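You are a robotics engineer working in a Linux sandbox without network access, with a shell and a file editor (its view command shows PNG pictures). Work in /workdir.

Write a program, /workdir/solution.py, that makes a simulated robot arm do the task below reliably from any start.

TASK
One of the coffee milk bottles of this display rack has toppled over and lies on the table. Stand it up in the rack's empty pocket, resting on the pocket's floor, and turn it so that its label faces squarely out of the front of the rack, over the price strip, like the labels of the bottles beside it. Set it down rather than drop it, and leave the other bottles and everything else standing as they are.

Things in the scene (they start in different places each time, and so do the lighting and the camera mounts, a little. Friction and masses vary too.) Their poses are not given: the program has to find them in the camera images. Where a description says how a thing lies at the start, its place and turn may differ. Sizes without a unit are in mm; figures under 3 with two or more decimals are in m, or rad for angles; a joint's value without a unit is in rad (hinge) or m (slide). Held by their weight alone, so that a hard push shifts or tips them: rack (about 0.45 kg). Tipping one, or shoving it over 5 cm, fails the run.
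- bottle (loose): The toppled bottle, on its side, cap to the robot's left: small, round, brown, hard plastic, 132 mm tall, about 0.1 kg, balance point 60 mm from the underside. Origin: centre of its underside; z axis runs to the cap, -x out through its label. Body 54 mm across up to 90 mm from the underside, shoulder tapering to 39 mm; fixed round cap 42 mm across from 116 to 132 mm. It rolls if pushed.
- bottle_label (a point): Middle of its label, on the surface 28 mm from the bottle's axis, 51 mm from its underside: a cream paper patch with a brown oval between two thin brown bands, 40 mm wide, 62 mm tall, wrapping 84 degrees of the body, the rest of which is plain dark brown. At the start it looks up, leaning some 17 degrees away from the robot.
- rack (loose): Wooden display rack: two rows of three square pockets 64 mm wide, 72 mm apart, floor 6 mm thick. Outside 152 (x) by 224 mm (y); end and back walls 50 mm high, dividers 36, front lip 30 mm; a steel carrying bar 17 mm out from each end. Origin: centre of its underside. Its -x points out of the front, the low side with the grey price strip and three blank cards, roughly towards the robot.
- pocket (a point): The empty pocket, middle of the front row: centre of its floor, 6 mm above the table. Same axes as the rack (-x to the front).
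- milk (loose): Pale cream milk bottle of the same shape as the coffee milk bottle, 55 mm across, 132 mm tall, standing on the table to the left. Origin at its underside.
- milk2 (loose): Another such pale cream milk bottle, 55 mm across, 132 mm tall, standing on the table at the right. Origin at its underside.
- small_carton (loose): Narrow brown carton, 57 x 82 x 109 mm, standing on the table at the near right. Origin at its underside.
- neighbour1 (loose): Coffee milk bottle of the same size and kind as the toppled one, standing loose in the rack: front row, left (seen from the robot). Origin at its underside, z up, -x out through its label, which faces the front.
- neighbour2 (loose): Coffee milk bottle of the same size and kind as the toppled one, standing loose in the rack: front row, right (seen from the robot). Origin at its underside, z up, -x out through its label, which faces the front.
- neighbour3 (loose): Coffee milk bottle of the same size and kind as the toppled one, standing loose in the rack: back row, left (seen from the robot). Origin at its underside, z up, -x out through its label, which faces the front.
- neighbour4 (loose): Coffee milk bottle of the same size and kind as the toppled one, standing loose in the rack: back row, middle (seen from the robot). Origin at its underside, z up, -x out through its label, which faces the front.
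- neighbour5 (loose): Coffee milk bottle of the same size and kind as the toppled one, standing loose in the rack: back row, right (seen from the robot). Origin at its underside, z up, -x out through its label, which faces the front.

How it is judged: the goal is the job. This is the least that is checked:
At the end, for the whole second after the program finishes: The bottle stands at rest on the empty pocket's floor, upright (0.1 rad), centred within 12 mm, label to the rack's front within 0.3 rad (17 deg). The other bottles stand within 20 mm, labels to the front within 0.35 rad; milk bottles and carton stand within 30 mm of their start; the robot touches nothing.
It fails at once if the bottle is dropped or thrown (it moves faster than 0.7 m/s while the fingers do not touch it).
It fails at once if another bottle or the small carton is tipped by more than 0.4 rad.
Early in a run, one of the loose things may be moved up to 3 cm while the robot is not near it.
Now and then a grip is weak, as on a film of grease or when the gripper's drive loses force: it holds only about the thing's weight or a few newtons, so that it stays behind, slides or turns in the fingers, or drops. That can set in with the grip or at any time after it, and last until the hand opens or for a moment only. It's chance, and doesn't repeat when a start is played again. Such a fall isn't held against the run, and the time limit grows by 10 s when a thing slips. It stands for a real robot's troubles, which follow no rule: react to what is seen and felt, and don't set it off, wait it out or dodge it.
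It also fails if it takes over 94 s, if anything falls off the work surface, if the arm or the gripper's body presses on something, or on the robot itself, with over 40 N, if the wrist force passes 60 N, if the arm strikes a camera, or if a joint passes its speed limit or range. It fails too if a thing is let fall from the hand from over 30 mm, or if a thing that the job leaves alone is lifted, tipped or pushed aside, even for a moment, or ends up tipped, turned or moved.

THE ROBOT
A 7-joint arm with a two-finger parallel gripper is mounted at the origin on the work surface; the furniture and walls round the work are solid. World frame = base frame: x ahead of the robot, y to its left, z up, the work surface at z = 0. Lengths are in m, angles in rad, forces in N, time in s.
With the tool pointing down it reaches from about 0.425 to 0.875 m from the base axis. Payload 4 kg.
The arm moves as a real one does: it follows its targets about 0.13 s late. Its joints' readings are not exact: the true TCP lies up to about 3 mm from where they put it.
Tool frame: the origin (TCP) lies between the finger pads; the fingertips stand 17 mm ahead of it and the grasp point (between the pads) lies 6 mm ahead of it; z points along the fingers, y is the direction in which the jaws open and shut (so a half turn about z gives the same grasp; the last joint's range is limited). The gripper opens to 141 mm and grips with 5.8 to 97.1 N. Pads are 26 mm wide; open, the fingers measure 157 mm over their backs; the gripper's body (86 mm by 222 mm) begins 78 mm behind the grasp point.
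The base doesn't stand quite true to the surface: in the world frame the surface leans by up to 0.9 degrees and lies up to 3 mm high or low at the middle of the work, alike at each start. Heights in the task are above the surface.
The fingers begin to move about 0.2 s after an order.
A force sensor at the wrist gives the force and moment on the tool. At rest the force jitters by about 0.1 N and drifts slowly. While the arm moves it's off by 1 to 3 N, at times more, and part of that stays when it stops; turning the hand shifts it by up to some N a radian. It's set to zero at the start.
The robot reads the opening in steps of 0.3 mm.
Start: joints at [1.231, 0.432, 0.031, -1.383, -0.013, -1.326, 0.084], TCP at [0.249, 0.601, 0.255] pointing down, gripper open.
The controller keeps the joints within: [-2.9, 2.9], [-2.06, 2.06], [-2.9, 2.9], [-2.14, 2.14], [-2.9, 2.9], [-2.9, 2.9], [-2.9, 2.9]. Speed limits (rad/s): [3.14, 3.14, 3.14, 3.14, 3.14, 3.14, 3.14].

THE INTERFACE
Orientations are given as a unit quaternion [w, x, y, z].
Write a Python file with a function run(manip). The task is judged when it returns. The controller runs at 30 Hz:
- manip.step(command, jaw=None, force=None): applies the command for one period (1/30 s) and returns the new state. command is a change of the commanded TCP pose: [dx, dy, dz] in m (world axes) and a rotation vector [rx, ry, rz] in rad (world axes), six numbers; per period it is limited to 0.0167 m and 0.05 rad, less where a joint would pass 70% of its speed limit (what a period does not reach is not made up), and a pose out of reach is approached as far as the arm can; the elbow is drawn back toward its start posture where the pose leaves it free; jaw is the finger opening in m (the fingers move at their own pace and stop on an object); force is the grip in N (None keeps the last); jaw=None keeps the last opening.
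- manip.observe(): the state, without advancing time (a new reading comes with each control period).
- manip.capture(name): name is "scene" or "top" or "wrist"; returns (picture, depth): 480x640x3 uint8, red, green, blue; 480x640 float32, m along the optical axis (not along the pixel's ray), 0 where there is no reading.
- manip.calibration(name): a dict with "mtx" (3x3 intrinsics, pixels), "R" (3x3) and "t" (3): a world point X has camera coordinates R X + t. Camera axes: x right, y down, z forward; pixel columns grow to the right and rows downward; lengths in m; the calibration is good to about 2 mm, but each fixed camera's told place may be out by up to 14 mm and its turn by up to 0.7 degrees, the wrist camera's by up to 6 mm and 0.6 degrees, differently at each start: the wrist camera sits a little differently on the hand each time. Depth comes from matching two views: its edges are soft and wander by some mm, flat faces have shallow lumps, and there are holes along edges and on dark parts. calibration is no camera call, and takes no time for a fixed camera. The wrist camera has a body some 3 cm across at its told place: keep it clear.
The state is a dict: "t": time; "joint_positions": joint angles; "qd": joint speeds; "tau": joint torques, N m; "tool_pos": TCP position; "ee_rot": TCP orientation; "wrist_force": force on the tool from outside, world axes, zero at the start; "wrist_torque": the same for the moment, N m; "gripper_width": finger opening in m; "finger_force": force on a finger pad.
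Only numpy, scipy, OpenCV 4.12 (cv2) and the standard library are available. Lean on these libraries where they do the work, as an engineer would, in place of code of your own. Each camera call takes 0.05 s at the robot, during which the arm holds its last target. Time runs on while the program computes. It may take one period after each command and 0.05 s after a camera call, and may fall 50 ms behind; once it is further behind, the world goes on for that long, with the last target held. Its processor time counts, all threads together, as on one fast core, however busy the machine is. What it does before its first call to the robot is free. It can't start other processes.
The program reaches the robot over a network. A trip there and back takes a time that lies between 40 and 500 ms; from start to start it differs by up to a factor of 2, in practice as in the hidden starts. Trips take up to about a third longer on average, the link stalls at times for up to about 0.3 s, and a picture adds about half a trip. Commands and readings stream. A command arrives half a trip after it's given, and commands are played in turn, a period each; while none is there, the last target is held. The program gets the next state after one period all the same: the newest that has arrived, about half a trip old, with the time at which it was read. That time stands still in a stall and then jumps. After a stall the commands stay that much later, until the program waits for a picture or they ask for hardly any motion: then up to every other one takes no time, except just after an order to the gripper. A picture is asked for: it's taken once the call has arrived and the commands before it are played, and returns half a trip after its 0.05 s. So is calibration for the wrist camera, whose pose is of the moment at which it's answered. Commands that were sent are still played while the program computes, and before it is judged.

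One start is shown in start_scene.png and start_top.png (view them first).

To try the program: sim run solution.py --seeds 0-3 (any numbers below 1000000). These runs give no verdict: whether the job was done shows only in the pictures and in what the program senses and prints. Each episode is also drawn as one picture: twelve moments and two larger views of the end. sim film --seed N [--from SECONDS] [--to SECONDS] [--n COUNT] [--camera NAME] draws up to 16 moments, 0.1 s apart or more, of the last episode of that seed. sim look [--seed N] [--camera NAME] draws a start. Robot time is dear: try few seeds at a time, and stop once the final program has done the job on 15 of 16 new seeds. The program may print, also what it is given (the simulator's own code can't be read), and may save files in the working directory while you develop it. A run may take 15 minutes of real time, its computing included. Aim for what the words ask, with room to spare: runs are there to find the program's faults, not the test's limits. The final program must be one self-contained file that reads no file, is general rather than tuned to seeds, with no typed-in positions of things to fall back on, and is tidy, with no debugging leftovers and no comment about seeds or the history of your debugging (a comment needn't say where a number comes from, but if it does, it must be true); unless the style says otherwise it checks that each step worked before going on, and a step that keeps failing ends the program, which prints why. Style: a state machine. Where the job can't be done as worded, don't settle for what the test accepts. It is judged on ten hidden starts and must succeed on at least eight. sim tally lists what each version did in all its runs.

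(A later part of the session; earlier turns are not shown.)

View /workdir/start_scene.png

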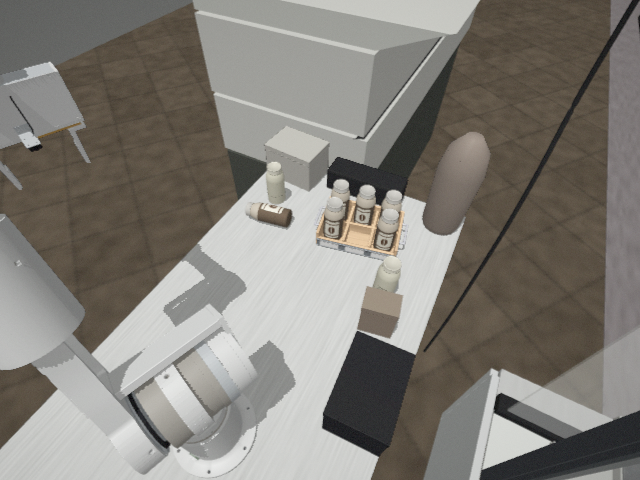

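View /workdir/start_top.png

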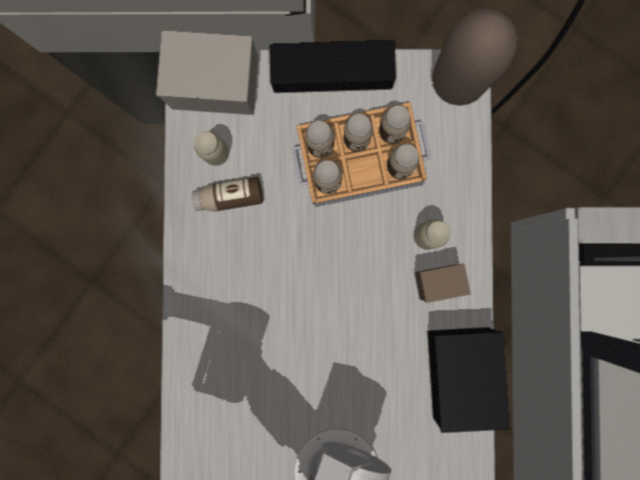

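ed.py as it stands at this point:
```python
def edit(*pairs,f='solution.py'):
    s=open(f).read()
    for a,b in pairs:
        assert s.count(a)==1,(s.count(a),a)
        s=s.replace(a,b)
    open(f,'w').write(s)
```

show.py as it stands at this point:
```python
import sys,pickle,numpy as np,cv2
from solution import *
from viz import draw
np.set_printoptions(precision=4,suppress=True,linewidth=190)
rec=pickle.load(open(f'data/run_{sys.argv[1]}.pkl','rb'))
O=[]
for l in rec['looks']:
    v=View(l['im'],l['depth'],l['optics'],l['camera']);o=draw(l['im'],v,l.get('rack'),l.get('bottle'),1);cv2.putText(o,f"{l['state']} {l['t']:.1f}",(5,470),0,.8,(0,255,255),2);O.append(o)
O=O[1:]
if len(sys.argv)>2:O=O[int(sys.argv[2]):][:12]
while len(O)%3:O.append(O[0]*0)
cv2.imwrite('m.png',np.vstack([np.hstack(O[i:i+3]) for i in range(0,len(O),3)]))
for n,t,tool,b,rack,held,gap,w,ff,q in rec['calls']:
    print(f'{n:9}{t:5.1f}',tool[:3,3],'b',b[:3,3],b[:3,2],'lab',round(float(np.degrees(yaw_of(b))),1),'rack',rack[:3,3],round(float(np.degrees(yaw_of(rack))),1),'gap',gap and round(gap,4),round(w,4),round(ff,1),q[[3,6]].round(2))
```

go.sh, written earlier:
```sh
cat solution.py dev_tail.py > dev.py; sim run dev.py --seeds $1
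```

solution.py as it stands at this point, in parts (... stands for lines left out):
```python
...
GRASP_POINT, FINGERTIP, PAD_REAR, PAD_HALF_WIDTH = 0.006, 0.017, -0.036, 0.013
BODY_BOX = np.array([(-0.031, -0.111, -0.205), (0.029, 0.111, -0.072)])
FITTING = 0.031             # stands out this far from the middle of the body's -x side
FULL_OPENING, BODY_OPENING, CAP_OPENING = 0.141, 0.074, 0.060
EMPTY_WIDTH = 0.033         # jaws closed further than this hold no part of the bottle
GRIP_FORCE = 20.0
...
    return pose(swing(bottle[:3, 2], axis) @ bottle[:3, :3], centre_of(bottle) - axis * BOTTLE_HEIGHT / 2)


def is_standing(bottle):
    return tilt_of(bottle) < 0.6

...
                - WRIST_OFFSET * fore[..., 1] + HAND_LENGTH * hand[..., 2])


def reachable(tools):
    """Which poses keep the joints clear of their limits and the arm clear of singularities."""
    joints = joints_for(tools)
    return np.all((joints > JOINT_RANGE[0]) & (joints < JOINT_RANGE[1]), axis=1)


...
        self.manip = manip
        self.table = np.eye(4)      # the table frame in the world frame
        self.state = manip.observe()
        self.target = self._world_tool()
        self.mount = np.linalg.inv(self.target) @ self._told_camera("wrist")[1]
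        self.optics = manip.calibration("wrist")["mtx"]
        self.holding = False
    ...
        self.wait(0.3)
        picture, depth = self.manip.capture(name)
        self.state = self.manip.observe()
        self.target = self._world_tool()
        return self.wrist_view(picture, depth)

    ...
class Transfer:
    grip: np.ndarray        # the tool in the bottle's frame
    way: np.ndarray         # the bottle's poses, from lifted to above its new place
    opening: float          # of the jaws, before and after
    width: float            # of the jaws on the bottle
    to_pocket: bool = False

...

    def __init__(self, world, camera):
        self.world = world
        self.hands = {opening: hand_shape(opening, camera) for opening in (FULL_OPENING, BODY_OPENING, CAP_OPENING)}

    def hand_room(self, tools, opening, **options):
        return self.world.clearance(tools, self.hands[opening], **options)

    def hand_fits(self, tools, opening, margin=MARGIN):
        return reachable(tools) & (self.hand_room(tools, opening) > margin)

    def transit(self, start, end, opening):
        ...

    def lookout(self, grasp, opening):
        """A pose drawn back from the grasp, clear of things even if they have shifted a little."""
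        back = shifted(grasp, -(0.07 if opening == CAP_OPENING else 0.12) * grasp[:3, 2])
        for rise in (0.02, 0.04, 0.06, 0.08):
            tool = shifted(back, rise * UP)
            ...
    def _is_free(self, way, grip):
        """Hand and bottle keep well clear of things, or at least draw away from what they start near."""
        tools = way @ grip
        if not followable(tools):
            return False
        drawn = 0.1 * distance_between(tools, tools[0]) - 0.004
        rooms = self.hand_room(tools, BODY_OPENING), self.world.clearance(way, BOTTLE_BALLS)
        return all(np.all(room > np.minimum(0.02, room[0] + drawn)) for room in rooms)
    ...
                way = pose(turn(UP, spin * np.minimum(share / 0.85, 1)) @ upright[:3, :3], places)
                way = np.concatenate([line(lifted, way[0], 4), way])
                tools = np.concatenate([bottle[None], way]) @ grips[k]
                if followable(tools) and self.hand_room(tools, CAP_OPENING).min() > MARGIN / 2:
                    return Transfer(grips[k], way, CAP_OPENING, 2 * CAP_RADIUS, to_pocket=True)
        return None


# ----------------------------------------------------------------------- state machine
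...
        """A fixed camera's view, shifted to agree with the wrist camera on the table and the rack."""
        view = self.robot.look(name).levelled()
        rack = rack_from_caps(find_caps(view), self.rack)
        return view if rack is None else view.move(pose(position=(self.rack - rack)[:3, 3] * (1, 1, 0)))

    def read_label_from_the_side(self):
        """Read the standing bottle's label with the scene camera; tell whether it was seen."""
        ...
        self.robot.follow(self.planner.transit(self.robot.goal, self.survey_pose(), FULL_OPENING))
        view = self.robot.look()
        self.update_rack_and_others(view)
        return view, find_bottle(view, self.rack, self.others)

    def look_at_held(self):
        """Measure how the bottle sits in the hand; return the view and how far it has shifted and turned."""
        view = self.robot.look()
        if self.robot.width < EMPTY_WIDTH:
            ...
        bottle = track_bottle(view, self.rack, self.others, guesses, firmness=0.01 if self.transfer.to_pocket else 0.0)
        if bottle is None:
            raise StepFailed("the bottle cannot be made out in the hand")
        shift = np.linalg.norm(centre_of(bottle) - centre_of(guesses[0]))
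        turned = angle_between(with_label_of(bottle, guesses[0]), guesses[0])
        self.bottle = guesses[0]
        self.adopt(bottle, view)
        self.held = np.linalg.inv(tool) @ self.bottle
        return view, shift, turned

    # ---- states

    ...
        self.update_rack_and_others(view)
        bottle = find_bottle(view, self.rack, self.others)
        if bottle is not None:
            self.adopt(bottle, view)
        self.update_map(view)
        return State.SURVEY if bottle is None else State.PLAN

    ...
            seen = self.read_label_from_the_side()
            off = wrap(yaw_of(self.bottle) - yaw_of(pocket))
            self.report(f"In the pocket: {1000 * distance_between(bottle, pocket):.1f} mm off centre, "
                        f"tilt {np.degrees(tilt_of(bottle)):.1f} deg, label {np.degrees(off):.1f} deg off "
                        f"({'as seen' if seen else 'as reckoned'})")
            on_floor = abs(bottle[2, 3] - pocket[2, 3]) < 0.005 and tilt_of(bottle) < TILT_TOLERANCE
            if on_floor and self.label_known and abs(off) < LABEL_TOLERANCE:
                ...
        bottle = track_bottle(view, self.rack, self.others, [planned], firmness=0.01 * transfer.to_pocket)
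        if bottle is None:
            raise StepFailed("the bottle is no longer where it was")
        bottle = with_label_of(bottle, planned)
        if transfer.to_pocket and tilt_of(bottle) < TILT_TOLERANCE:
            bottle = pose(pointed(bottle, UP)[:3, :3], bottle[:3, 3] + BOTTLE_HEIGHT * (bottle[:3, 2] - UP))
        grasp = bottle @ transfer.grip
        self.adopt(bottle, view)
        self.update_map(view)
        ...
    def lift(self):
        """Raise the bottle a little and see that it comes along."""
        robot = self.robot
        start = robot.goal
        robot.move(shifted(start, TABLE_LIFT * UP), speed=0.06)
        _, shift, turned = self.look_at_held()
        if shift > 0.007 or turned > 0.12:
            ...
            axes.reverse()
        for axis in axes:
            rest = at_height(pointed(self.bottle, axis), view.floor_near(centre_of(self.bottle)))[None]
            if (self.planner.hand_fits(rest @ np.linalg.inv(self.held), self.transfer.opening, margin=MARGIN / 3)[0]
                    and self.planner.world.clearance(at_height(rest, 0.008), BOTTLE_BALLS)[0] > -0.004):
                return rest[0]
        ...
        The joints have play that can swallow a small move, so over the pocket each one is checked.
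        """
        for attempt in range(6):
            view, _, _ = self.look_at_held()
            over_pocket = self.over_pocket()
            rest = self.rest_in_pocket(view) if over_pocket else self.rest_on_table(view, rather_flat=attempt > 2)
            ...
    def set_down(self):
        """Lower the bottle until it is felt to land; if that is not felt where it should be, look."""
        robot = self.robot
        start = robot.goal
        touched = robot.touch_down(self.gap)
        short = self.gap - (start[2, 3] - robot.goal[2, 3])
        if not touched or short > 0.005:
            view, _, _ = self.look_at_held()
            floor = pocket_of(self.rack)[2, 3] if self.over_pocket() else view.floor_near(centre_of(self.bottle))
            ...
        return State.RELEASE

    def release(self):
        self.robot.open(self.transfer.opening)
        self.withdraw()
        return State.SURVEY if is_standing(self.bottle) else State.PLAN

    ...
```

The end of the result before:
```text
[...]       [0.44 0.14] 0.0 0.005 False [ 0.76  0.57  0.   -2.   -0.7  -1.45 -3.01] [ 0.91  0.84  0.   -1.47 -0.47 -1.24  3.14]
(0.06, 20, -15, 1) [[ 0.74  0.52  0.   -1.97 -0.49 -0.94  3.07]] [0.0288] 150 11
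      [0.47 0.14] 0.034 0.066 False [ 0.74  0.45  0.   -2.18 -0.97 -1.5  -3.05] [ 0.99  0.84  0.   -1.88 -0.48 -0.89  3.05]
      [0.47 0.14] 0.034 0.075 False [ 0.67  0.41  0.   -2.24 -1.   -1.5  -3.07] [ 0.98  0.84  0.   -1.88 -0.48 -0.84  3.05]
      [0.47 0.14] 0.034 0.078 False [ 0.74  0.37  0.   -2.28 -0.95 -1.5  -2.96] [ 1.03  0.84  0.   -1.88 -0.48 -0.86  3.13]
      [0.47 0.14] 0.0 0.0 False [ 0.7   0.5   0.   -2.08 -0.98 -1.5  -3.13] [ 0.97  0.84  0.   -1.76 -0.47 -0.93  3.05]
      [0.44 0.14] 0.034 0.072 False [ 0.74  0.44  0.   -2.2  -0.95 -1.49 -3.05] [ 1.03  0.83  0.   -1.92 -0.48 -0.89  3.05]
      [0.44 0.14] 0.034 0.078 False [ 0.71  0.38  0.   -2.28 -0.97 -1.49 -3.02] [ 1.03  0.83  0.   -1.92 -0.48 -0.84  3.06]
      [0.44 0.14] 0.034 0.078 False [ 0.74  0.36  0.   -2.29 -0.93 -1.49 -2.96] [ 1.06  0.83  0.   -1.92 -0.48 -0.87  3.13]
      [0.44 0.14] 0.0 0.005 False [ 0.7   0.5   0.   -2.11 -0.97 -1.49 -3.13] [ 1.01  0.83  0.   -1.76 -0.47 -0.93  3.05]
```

```bash
cd /workdir; python3 - <<'E'
from ed import edit
s=open('solution.py').read()
def cut(a,b):return s[s.index(a):s.index(b)]
edit(
("def reachable(tools):","def reachable(tools, slack=0.0):"),
("(joints > JOINT_RANGE[0]) & (joints < JOINT_RANGE[1])","(joints > JOINT_RANGE[0] - slack) & (joints < JOINT_RANGE[1] + slack)"),
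('''    def hand_fits(self, tools, opening, margin=MARGIN):
        return reachable(tools) &''','''    def hand_fits(self, tools, opening, margin=MARGIN, slack=0.0):
        return reachable(tools, slack) &'''),
("self.transfer.opening, margin=MARGIN / 3)[0]","NARROW_OPENING, MARGIN / 3, slack=0.05)[0]"),
("        self.target = self._world_tool()\n        return self.wrist","        self.target = line(self.target, self._world_tool(), 6)[2]   # learn part of the arm's offset from its target\n        return self.wrist"),
("        if not followable(tools):\n            return False\n","        if not followable(np.concatenate([tools, at_height(way[-1:], 0) @ grip])):\n            return False\n"),
("(0.07 if opening == CAP_OPENING else 0.12)","(0.07 if grasp[2, 3] > 0.1 else 0.12)"),
("    opening: float          # of the jaws, before and after\n","    opening: float          # of the jaws as they approach\n"),
('''                if followable(tools) and self.hand_room(tools, CAP_OPENING).min() > MARGIN / 2:
                    return Transfer(grips[k], way, CAP_OPENING, 2 * CAP_RADIUS, to_pocket=True)
''','''                if followable(tools) and self.hand_room(tools, CAP_OPENING).min() > MARGIN / 2:
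                    roomy = self.hand_room(tools[:1], BODY_OPENING)[0] > MARGIN
                    return Transfer(grips[k], way, BODY_OPENING if roomy else CAP_OPENING, 2 * CAP_RADIUS, to_pocket=True)
'''),
("        self.robot.open(self.transfer.opening)\n","        self.robot.open(self.robot.width + 0.018)\n"),
('''def is_standing(bottle):''','''def cap_of(bottle):
    return bottle[:3, 3] + bottle[:3, 2] * BOTTLE_HEIGHT


def settled(bottle):
    """A free bottle cannot stand slightly tilted: put it upright under its cap, the part best seen."""
    return pose(pointed(bottle, UP)[:3, :3], cap_of(bottle) - BOTTLE_HEIGHT * UP) if tilt_of(bottle) < 0.1 else bottle


def is_standing(bottle):'''),
('''        bottle = with_label_of(bottle, planned)
        if transfer.to_pocket and tilt_of(bottle) < TILT_TOLERANCE:
            bottle = pose(pointed(bottle, UP)[:3, :3], bottle[:3, 3] + BOTTLE_HEIGHT * (bottle[:3, 2] - UP))
''','''        bottle = with_label_of(settled(bottle), planned)
'''),
('''        self.adopt(bottle, view)
        pocket = pocket_of(self.rack)
''','''        bottle = settled(bottle)
        self.adopt(bottle, view)
        pocket = pocket_of(self.rack)
'''),
('''f"tilt {np.degrees(tilt_of(bottle)):.1f} deg, label {np.degrees(off):.1f} deg off "
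                        f"({'as seen' if seen else 'as reckoned'})")''','''f"label {np.degrees(off):.1f} deg off ({'as seen' if seen else 'as reckoned'})")'''),
(cut("        start = robot.goal\n        robot.move(shifted(start, TABLE_LIFT","    def carry"),'''        robot.move(shifted(robot.goal, TABLE_LIFT * UP), speed=0.06)
        held = self.held
        self.look_at_held()
        expected = robot.tool @ held
        lag = centre_of(expected)[2] - centre_of(self.bottle)[2]
        turned = angle_between(with_label_of(self.bottle, expected), expected)
        if lag > 0.007 or turned > 0.12:
            raise StepFailed(f"the bottle slid {1000 * lag:.0f} mm and turned {np.degrees(turned):.0f} deg in the fingers")
        return State.CARRY

'''),
('''        shift = np.linalg.norm(centre_of(bottle) - centre_of(guesses[0]))
        turned = angle_between(with_label_of(bottle, guesses[0]), guesses[0])
''',''),
("        return view, shift, turned\n","        return view\n"),
('''"""Measure how the bottle sits in the hand; return the view and how far it has shifted and turned."""''','''"""Measure how the bottle sits in the hand, and return the view."""'''),
)
s=open('solution.py').read().replace("view, _, _ = self.look_at_held()","view = self.look_at_held()").replace("BODY_OPENING","WIDE_OPENING").replace("CAP_OPENING","NARROW_OPENING")
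s=s.replace("0.141, 0.074, 0.060","0.141, 0.076, 0.060")
open('solution.py','w').write(s)
E
sh go.sh 26; sh go.sh 0-1; sh go.sh 20
```

```text
seed 26: ran (55.83 s, 2.08 s of it while the program computed)
  peaks (forces smoothed over 0.04 s; joint_speed as a share of its limit): {'wrist_N': 20.99, 'joint_speed': 0.49}
  printed:
    [  3.7 s] Bottle at [0.472 0.193 0.027]: going to lay it in the open
    [  7.1 s] Things have shifted
    [  7.1 s] Bottle at [0.491 0.208 0.026]: going to lay it in the open
    [ 18.8 s] Bottle at [0.44  0.17  0.027]: going to stand it up
    [ 33.9 s] Bottle at [0.408 0.173 0.065]: going to put it in the pocket
    [ 53.6 s] In the pocket: 2.5 mm off centre, label 5.3 deg off (as seen)
    [ 53.6 s] Done: the bottle stands in the pocket with its label to the front.
    overview:3.7 plan:3.7 approach:7.1 plan:7.1 approach:8.7 grasp:11.2 lift:12.8 carry:13.6 align:14.6 set_down:17.1 release:18.8 plan:18.8 approach:20.6 grasp:23.1 lift:24.6 carry:26.6 align:27.8 set_down:30.2 release:31.8 survey:33.9 plan:33.9 approach:36.9 grasp:39.1 lift:40.5 carry:44.0 align:46.1 set_down:50.1 release:51.3 survey:53.6
    tag 45950
seed 26 drawn, picture: /workdir/pics/film_14_26.png
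1 run
seed 0: stopped at 104.01 s: out of time (104.01 s, 3.32 s of it while the program computed)
  peaks (forces smoothed over 0.04 s; joint_speed as a share of its limit): {'wrist_N': 16.32, 'joint_speed': 0.51}
  printed:
    [  4.3 s] Bottle at [0.457 0.09  0.027]: going to stand it up
    [ 20.6 s] Bottle at [0.439 0.108 0.065]: going to put it in the pocket
    [ 39.5 s] In the pocket: 3.8 mm off centre, label -149.1 deg off (as reckoned)
    [ 39.5 s] Bottle at [ 0.566 -0.086  0.072]: going to put it in the pocket
    [ 58.6 s] In the pocket: 1.9 mm off centre, label -149.1 deg off (as reckoned)
    [ 58.6 s] Bottle at [ 0.564 -0.085  0.072]: going to put it in the pocket
    [ 78.9 s] In the pocket: 5.3 mm off centre, label -149.3 deg off (as reckoned)
    [ 78.9 s] Bottle at [ 0.565 -0.087  0.072]: going to put it in the pocket
    [ 98.5 s] In the pocket: 1.5 mm off centre, label -148.1 deg off (as reckoned)
    [ 98.5 s] Bottle at [ 0.563 -0.084  0.072]: going to put it in the pocket
seed 1: ran (60.2 s, 1.82 s of it while the program computed)
  peaks (forces smoothed over 0.04 s; joint_speed as a share of its limit): {'wrist_N': 15.37, 'joint_speed': 0.51}
  printed:
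    [  4.0 s] Bottle at [0.58  0.234 0.026]: going to lay it in the open
    [ 18.1 s] Bottle at [0.441 0.2   0.027]: going to stand it up
    [ 36.2 s] Bottle at [0.409 0.169 0.065]: going to put it in the pocket
    [ 57.9 s] In the pocket: 2.3 mm off centre, label 0.5 deg off (as seen)
    [ 57.9 s] Done: the bottle stands in the pocket with its label to the front.
    overview:4.0 plan:4.0 approach:7.4 grasp:9.9 lift:11.4 carry:12.6 align:13.8 set_down:16.3 release:18.1 plan:18.1 approach:22.7 grasp:25.2 lift:26.7 carry:29.0 align:30.2 set_down:32.6 release:34.2 survey:36.2 plan:36.2 approach:39.3 grasp:41.6 lift:43.1 carry:47.0 align:50.3 set_down:54.1 release:55.3 survey:57.9
    tag 25555
seed 0 drawn, picture: /workdir/pics/film_16_0.png
seed 1 drawn, picture: /workdir/pics/film_16_1.png
2 run
seed 20: ran (96.53 s, 3.39 s of it while the program computed)
  peaks (forces smoothed over 0.04 s; joint_speed as a share of its limit): {'wrist_N': 18.96, 'joint_speed': 0.48}
  printed:
    [  4.0 s] Bottle at [0.574 0.153 0.027]: going to lay it in the open
    [ 17.7 s] Bottle at [0.47  0.14  0.026]: going to stand it up
    [ 33.5 s] Bottle at [0.464 0.142 0.065]: going to put it in the pocket
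    [ 55.5 s] In the pocket: 2.3 mm off centre, label -172.8 deg off (as reckoned)
    [ 55.5 s] Bottle at [ 0.491 -0.172  0.071]: going to put it in the pocket
    [ 77.0 s] In the pocket: 3.0 mm off centre, label 30.8 deg off (as seen)
    [ 77.0 s] Bottle at [ 0.494 -0.17   0.071]: going to put it in the pocket
    [ 94.2 s] In the pocket: 1.5 mm off centre, label 1.2 deg off (as seen)
    [ 94.2 s] Done: the bottle stands in the pocket with its label to the front.
    overview:4.0 plan:4.0 approach:7.4 grasp:9.8 lift:11.3 carry:12.3 align:13.4 set_down:16.0 release:17.7 plan:17.7 approach:19.9 grasp:22.4 lift:24.0 carry:26.2 align:27.3 set_down:29.8 release:31.4 survey:33.5 plan:33.5 approach:35.8 grasp:38.0 lift:39.4 carry:43.1 align:48.6 set_down:52.4 release:53.7 survey:55.5 plan:55.5 approach:58.3 grasp:60.4 lift:61.8 carry:65.4 align:68.8 set_down:72.4 release:73.7 survey:77.0 plan:77.0 approach:80.0 grasp:82.1 lift:83.6 carry:84.7 align:87.0 set_down:90.6 release:91.9 survey:94.2
    tag 98715
seed 20 drawn, picture: /workdir/pics/film_17_20.png
1 run
```

View /workdir/pics/film_16_0.png

```bash
cd /workdir; python3 show.py 98715 7 | tail -n +17 | cut -c1-170
```

View /workdir/m.png

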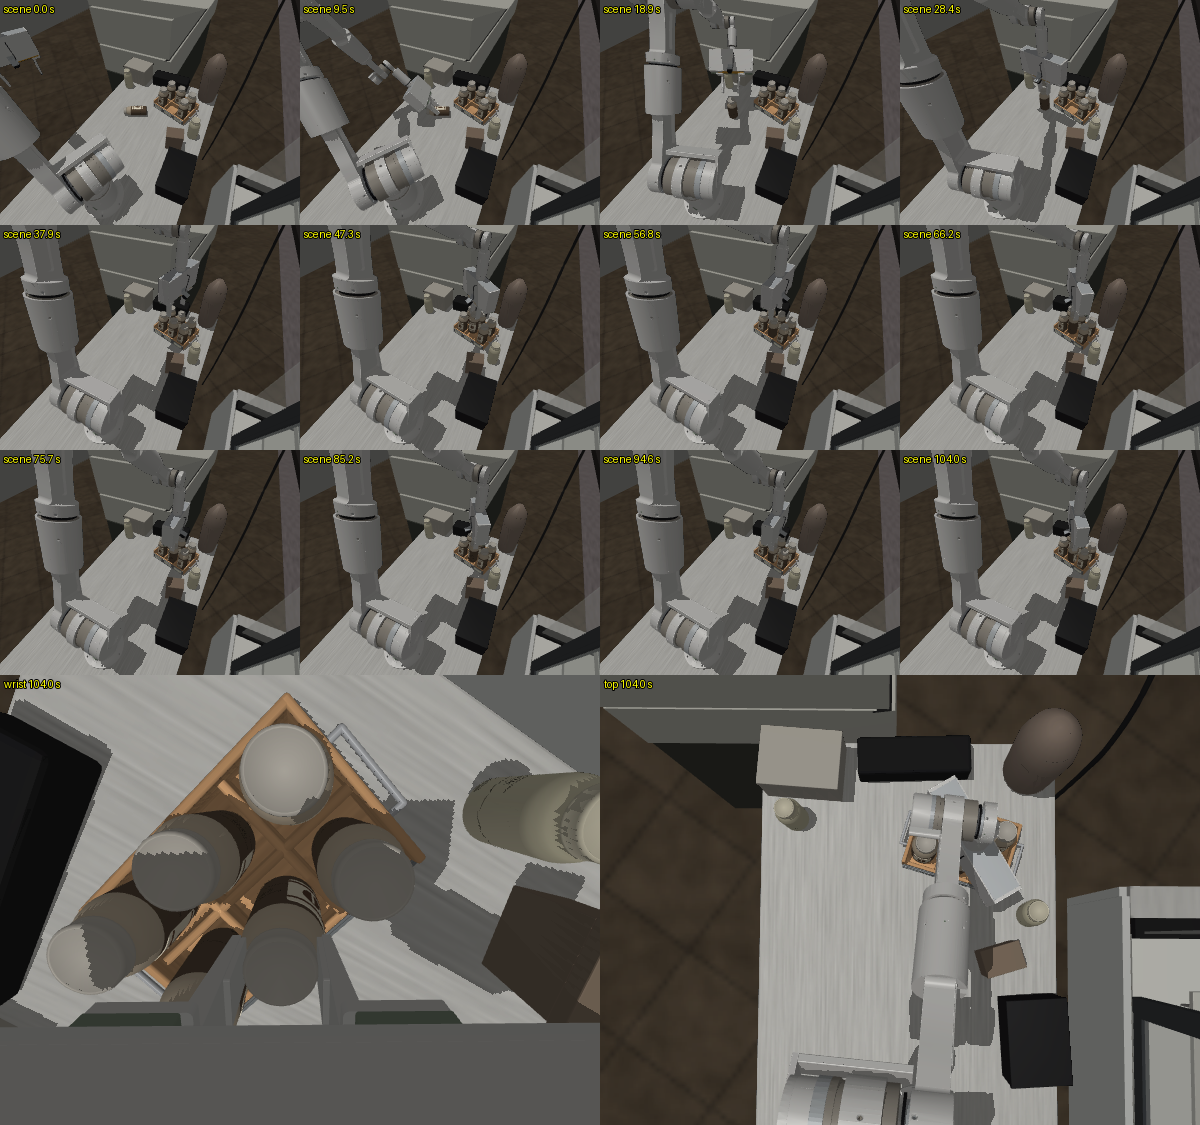

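```text
release   31.4 [0.4728 0.1384 0.1377] b [ 0.4692  0.1415 -0.0018] [0.0031 0.0007 1.    ] lab 157.4 rack [ 0.5257 -0.1762 -0.0008] -0.3 gap 0.0158 0.0708 0.0 [-1.54  0.65]
survey    33.5 [0.4941 0.0286 0.3808] b [ 0.464   0.1416 -0.0009] [-0.  0.  1.] lab -47.7 rack [ 0.5251 -0.1731 -0.0008] 0.3 gap 0.0158 0.1404 0.0 [-1.57  0.19]
plan      33.5 [0.4941 0.0286 0.3808] b [ 0.464   0.1416 -0.0009] [-0.  0.  1.] lab -47.7 rack [ 0.5251 -0.1731 -0.0008] 0.3 gap 0.0158 0.1404 0.0 [-1.57  0.19]
approach  35.8 [0.4657 0.1395 0.2208] b [ 0.4668  0.1395 -0.0013] [-0.  0.  1.] lab -47.7 rack [ 0.5274 -0.1747 -0.0014] 0.4 gap 0.0158 0.0761 0.0 [-1.87  0.74]
grasp     38.0 [0.4653 0.1414 0.1294] b [ 0.4668  0.1395 -0.0013] [-0.  0.  1.] lab -47.7 rack [ 0.5274 -0.1747 -0.0014] 0.4 gap 0.0158 0.0417 19.8 [-1.97  0.72]
lift      39.4 [0.4665 0.1419 0.1455] b [0.4691 0.1433 0.0155] [-0.0119 -0.0142  0.9998] lab -47.7 rack [ 0.5274 -0.1747 -0.0014] 0.4 gap 0.0158 0.0417 19.8 [-1.94  0.7 ]
carry     43.1 [ 0.4869 -0.1362  0.2926] b [0.4691 0.1433 0.0155] [-0.0119 -0.0142  0.9998] lab -47.7 rack [ 0.5274 -0.1747 -0.0014] 0.4 gap 0.0158 0.0417 19.8 [-1.68 -0.
align     48.6 [ 0.4915 -0.1722  0.1696] b [ 0.4922 -0.172   0.0395] [0.0036 0.0059 1.    ] lab 1.2 rack [ 0.529  -0.1713 -0.0002] 0.3 gap 0.0335 0.0417 19.8 [-1.83 -0.79
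set_down  52.4 [ 0.4915 -0.1724  0.1345] b [ 0.4922 -0.1722  0.0044] [0.0032 0.0058 1.    ] lab 1.2 rack [ 0.529  -0.1713 -0.0002] 0.3 gap 0.0335 0.0417 20.0 [-1.88 -0.79
release   53.7 [ 0.4874 -0.1711  0.1491] b [ 0.4922 -0.1722  0.0044] [0.0032 0.0058 1.    ] lab 1.2 rack [ 0.529  -0.1713 -0.0002] 0.3 gap 0.0335 0.0595 0.0 [-1.86 -0.79]
survey    55.5 [ 0.4988 -0.171   0.3798] b [ 0.4906 -0.1724  0.0045] [ 0. -0.  1.] lab -171.9 rack [ 0.5277 -0.1699 -0.001 ] 0.8 gap 0.0335 0.1404 0.0 [-1.46 -0.25]
plan      55.5 [ 0.4988 -0.171   0.3798] b [ 0.4906 -0.1724  0.0045] [ 0. -0.  1.] lab -171.9 rack [ 0.5277 -0.1699 -0.001 ] 0.8 gap 0.0335 0.1404 0.0 [-1.46 -0.25]
approach  58.3 [ 0.4907 -0.1721  0.2271] b [ 0.4908 -0.1727  0.0034] [ 0. -0.  1.] lab -171.9 rack [ 0.5269 -0.1724 -0.002 ] 0.6 gap 0.0335 0.0601 0.0 [-1.76 -1.17]
grasp     60.4 [ 0.4907 -0.1727  0.1354] b [ 0.4908 -0.1727  0.0034] [ 0. -0.  1.] lab -171.9 rack [ 0.5269 -0.1724 -0.002 ] 0.6 gap 0.0335 0.0417 20.0 [-1.87 -1.18]
lift      61.8 [ 0.4906 -0.1726  0.1502] b [ 0.4919 -0.1717  0.0192] [-0.0065  0.0017  1.    ] lab -171.9 rack [ 0.5269 -0.1724 -0.002 ] 0.6 gap 0.0335 0.0417 20.0 [-1.86
carry     65.4 [ 0.4913 -0.1694  0.1823] b [ 0.4919 -0.1717  0.0192] [-0.0065  0.0017  1.    ] lab -171.9 rack [ 0.5269 -0.1724 -0.002 ] 0.6 gap 0.0335 0.0417 20.0 [-1.77
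align     68.8 [ 0.4946 -0.1712  0.1716] b [ 0.4938 -0.1725  0.0407] [0.0009 0.0054 1.    ] lab 0.2 rack [ 0.5292 -0.1718 -0.0009] 0.1 gap 0.0355 0.0417 20.0 [-1.8   2.04
set_down  72.4 [ 0.4953 -0.1715  0.1352] b [ 0.4944 -0.173   0.0043] [0.0017 0.0069 1.    ] lab 0.3 rack [ 0.5292 -0.1718 -0.0009] 0.1 gap 0.0355 0.0417 20.0 [-1.86  2.07
release   73.7 [ 0.4911 -0.1702  0.145 ] b [ 0.4944 -0.173   0.0043] [0.0017 0.0069 1.    ] lab 0.3 rack [ 0.5292 -0.1718 -0.0009] 0.1 gap 0.0355 0.0595 0.0 [-1.85  2.08]
survey    77.0 [ 0.4989 -0.1723  0.381 ] b [ 0.4943 -0.1702  0.0046] [0. 0. 1.] lab 32.3 rack [ 0.5279 -0.1709 -0.0009] 1.5 gap 0.0355 0.1404 0.0 [-1.49 -0.22]
plan      77.0 [ 0.4989 -0.1723  0.381 ] b [ 0.4943 -0.1702  0.0046] [0. 0. 1.] lab 32.3 rack [ 0.5279 -0.1709 -0.0009] 1.5 gap 0.0355 0.1404 0.0 [-1.49 -0.22]
approach  80.0 [ 0.4944 -0.17    0.2263] b [ 0.4956 -0.1726  0.0041] [0. 0. 1.] lab 32.3 rack [ 0.5287 -0.1702 -0.001 ] 0.6 gap 0.0355 0.0601 0.0 [-1.76  0.5 ]
grasp     82.1 [ 0.4955 -0.1724  0.136 ] b [ 0.4956 -0.1726  0.0041] [0. 0. 1.] lab 32.3 rack [ 0.5287 -0.1702 -0.001 ] 0.6 gap 0.0355 0.0417 20.0 [-1.86  0.49]
lift      83.6 [ 0.4955 -0.1724  0.1508] b [ 0.4961 -0.1725  0.0193] [-0.0005  0.0046  1.    ] lab 32.3 rack [ 0.5287 -0.1702 -0.001 ] 0.6 gap 0.0355 0.0417 20.0 [-1.84  
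carry     84.7 [ 0.4932 -0.1714  0.18  ] b [ 0.4961 -0.1725  0.0193] [-0.0005  0.0046  1.    ] lab 32.3 rack [ 0.5287 -0.1702 -0.001 ] 0.6 gap 0.0355 0.0417 20.0 [-1.81  
align     87.0 [ 0.4929 -0.1728  0.17  ] b [ 0.4932 -0.1722  0.0385] [-0.0011 -0.0033  1.    ] lab 1.5 rack [ 0.5294 -0.1719 -0.0009] 0.9 gap 0.0334 0.0417 20.0 [-1.81  1
set_down  90.6 [ 0.4933 -0.1734  0.1359] b [ 0.4938 -0.1729  0.0044] [-0.0016 -0.0021  1.    ] lab 1.6 rack [ 0.5294 -0.1719 -0.0009] 0.9 gap 0.0334 0.0417 20.0 [-1.85  1
release   91.9 [ 0.4902 -0.1723  0.1501] b [ 0.4938 -0.1729  0.0044] [-0.0016 -0.0021  1.    ] lab 1.6 rack [ 0.5294 -0.1719 -0.0009] 0.9 gap 0.0334 0.0595 0.0 [-1.84  1.
survey    94.2 [ 0.4991 -0.1724  0.3806] b [ 0.4924 -0.1713  0.0044] [-0.  0.  1.] lab 1.6 rack [ 0.5275 -0.1721 -0.0009] 0.3 gap 0.0334 0.1404 0.0 [-1.49 -0.23]
```

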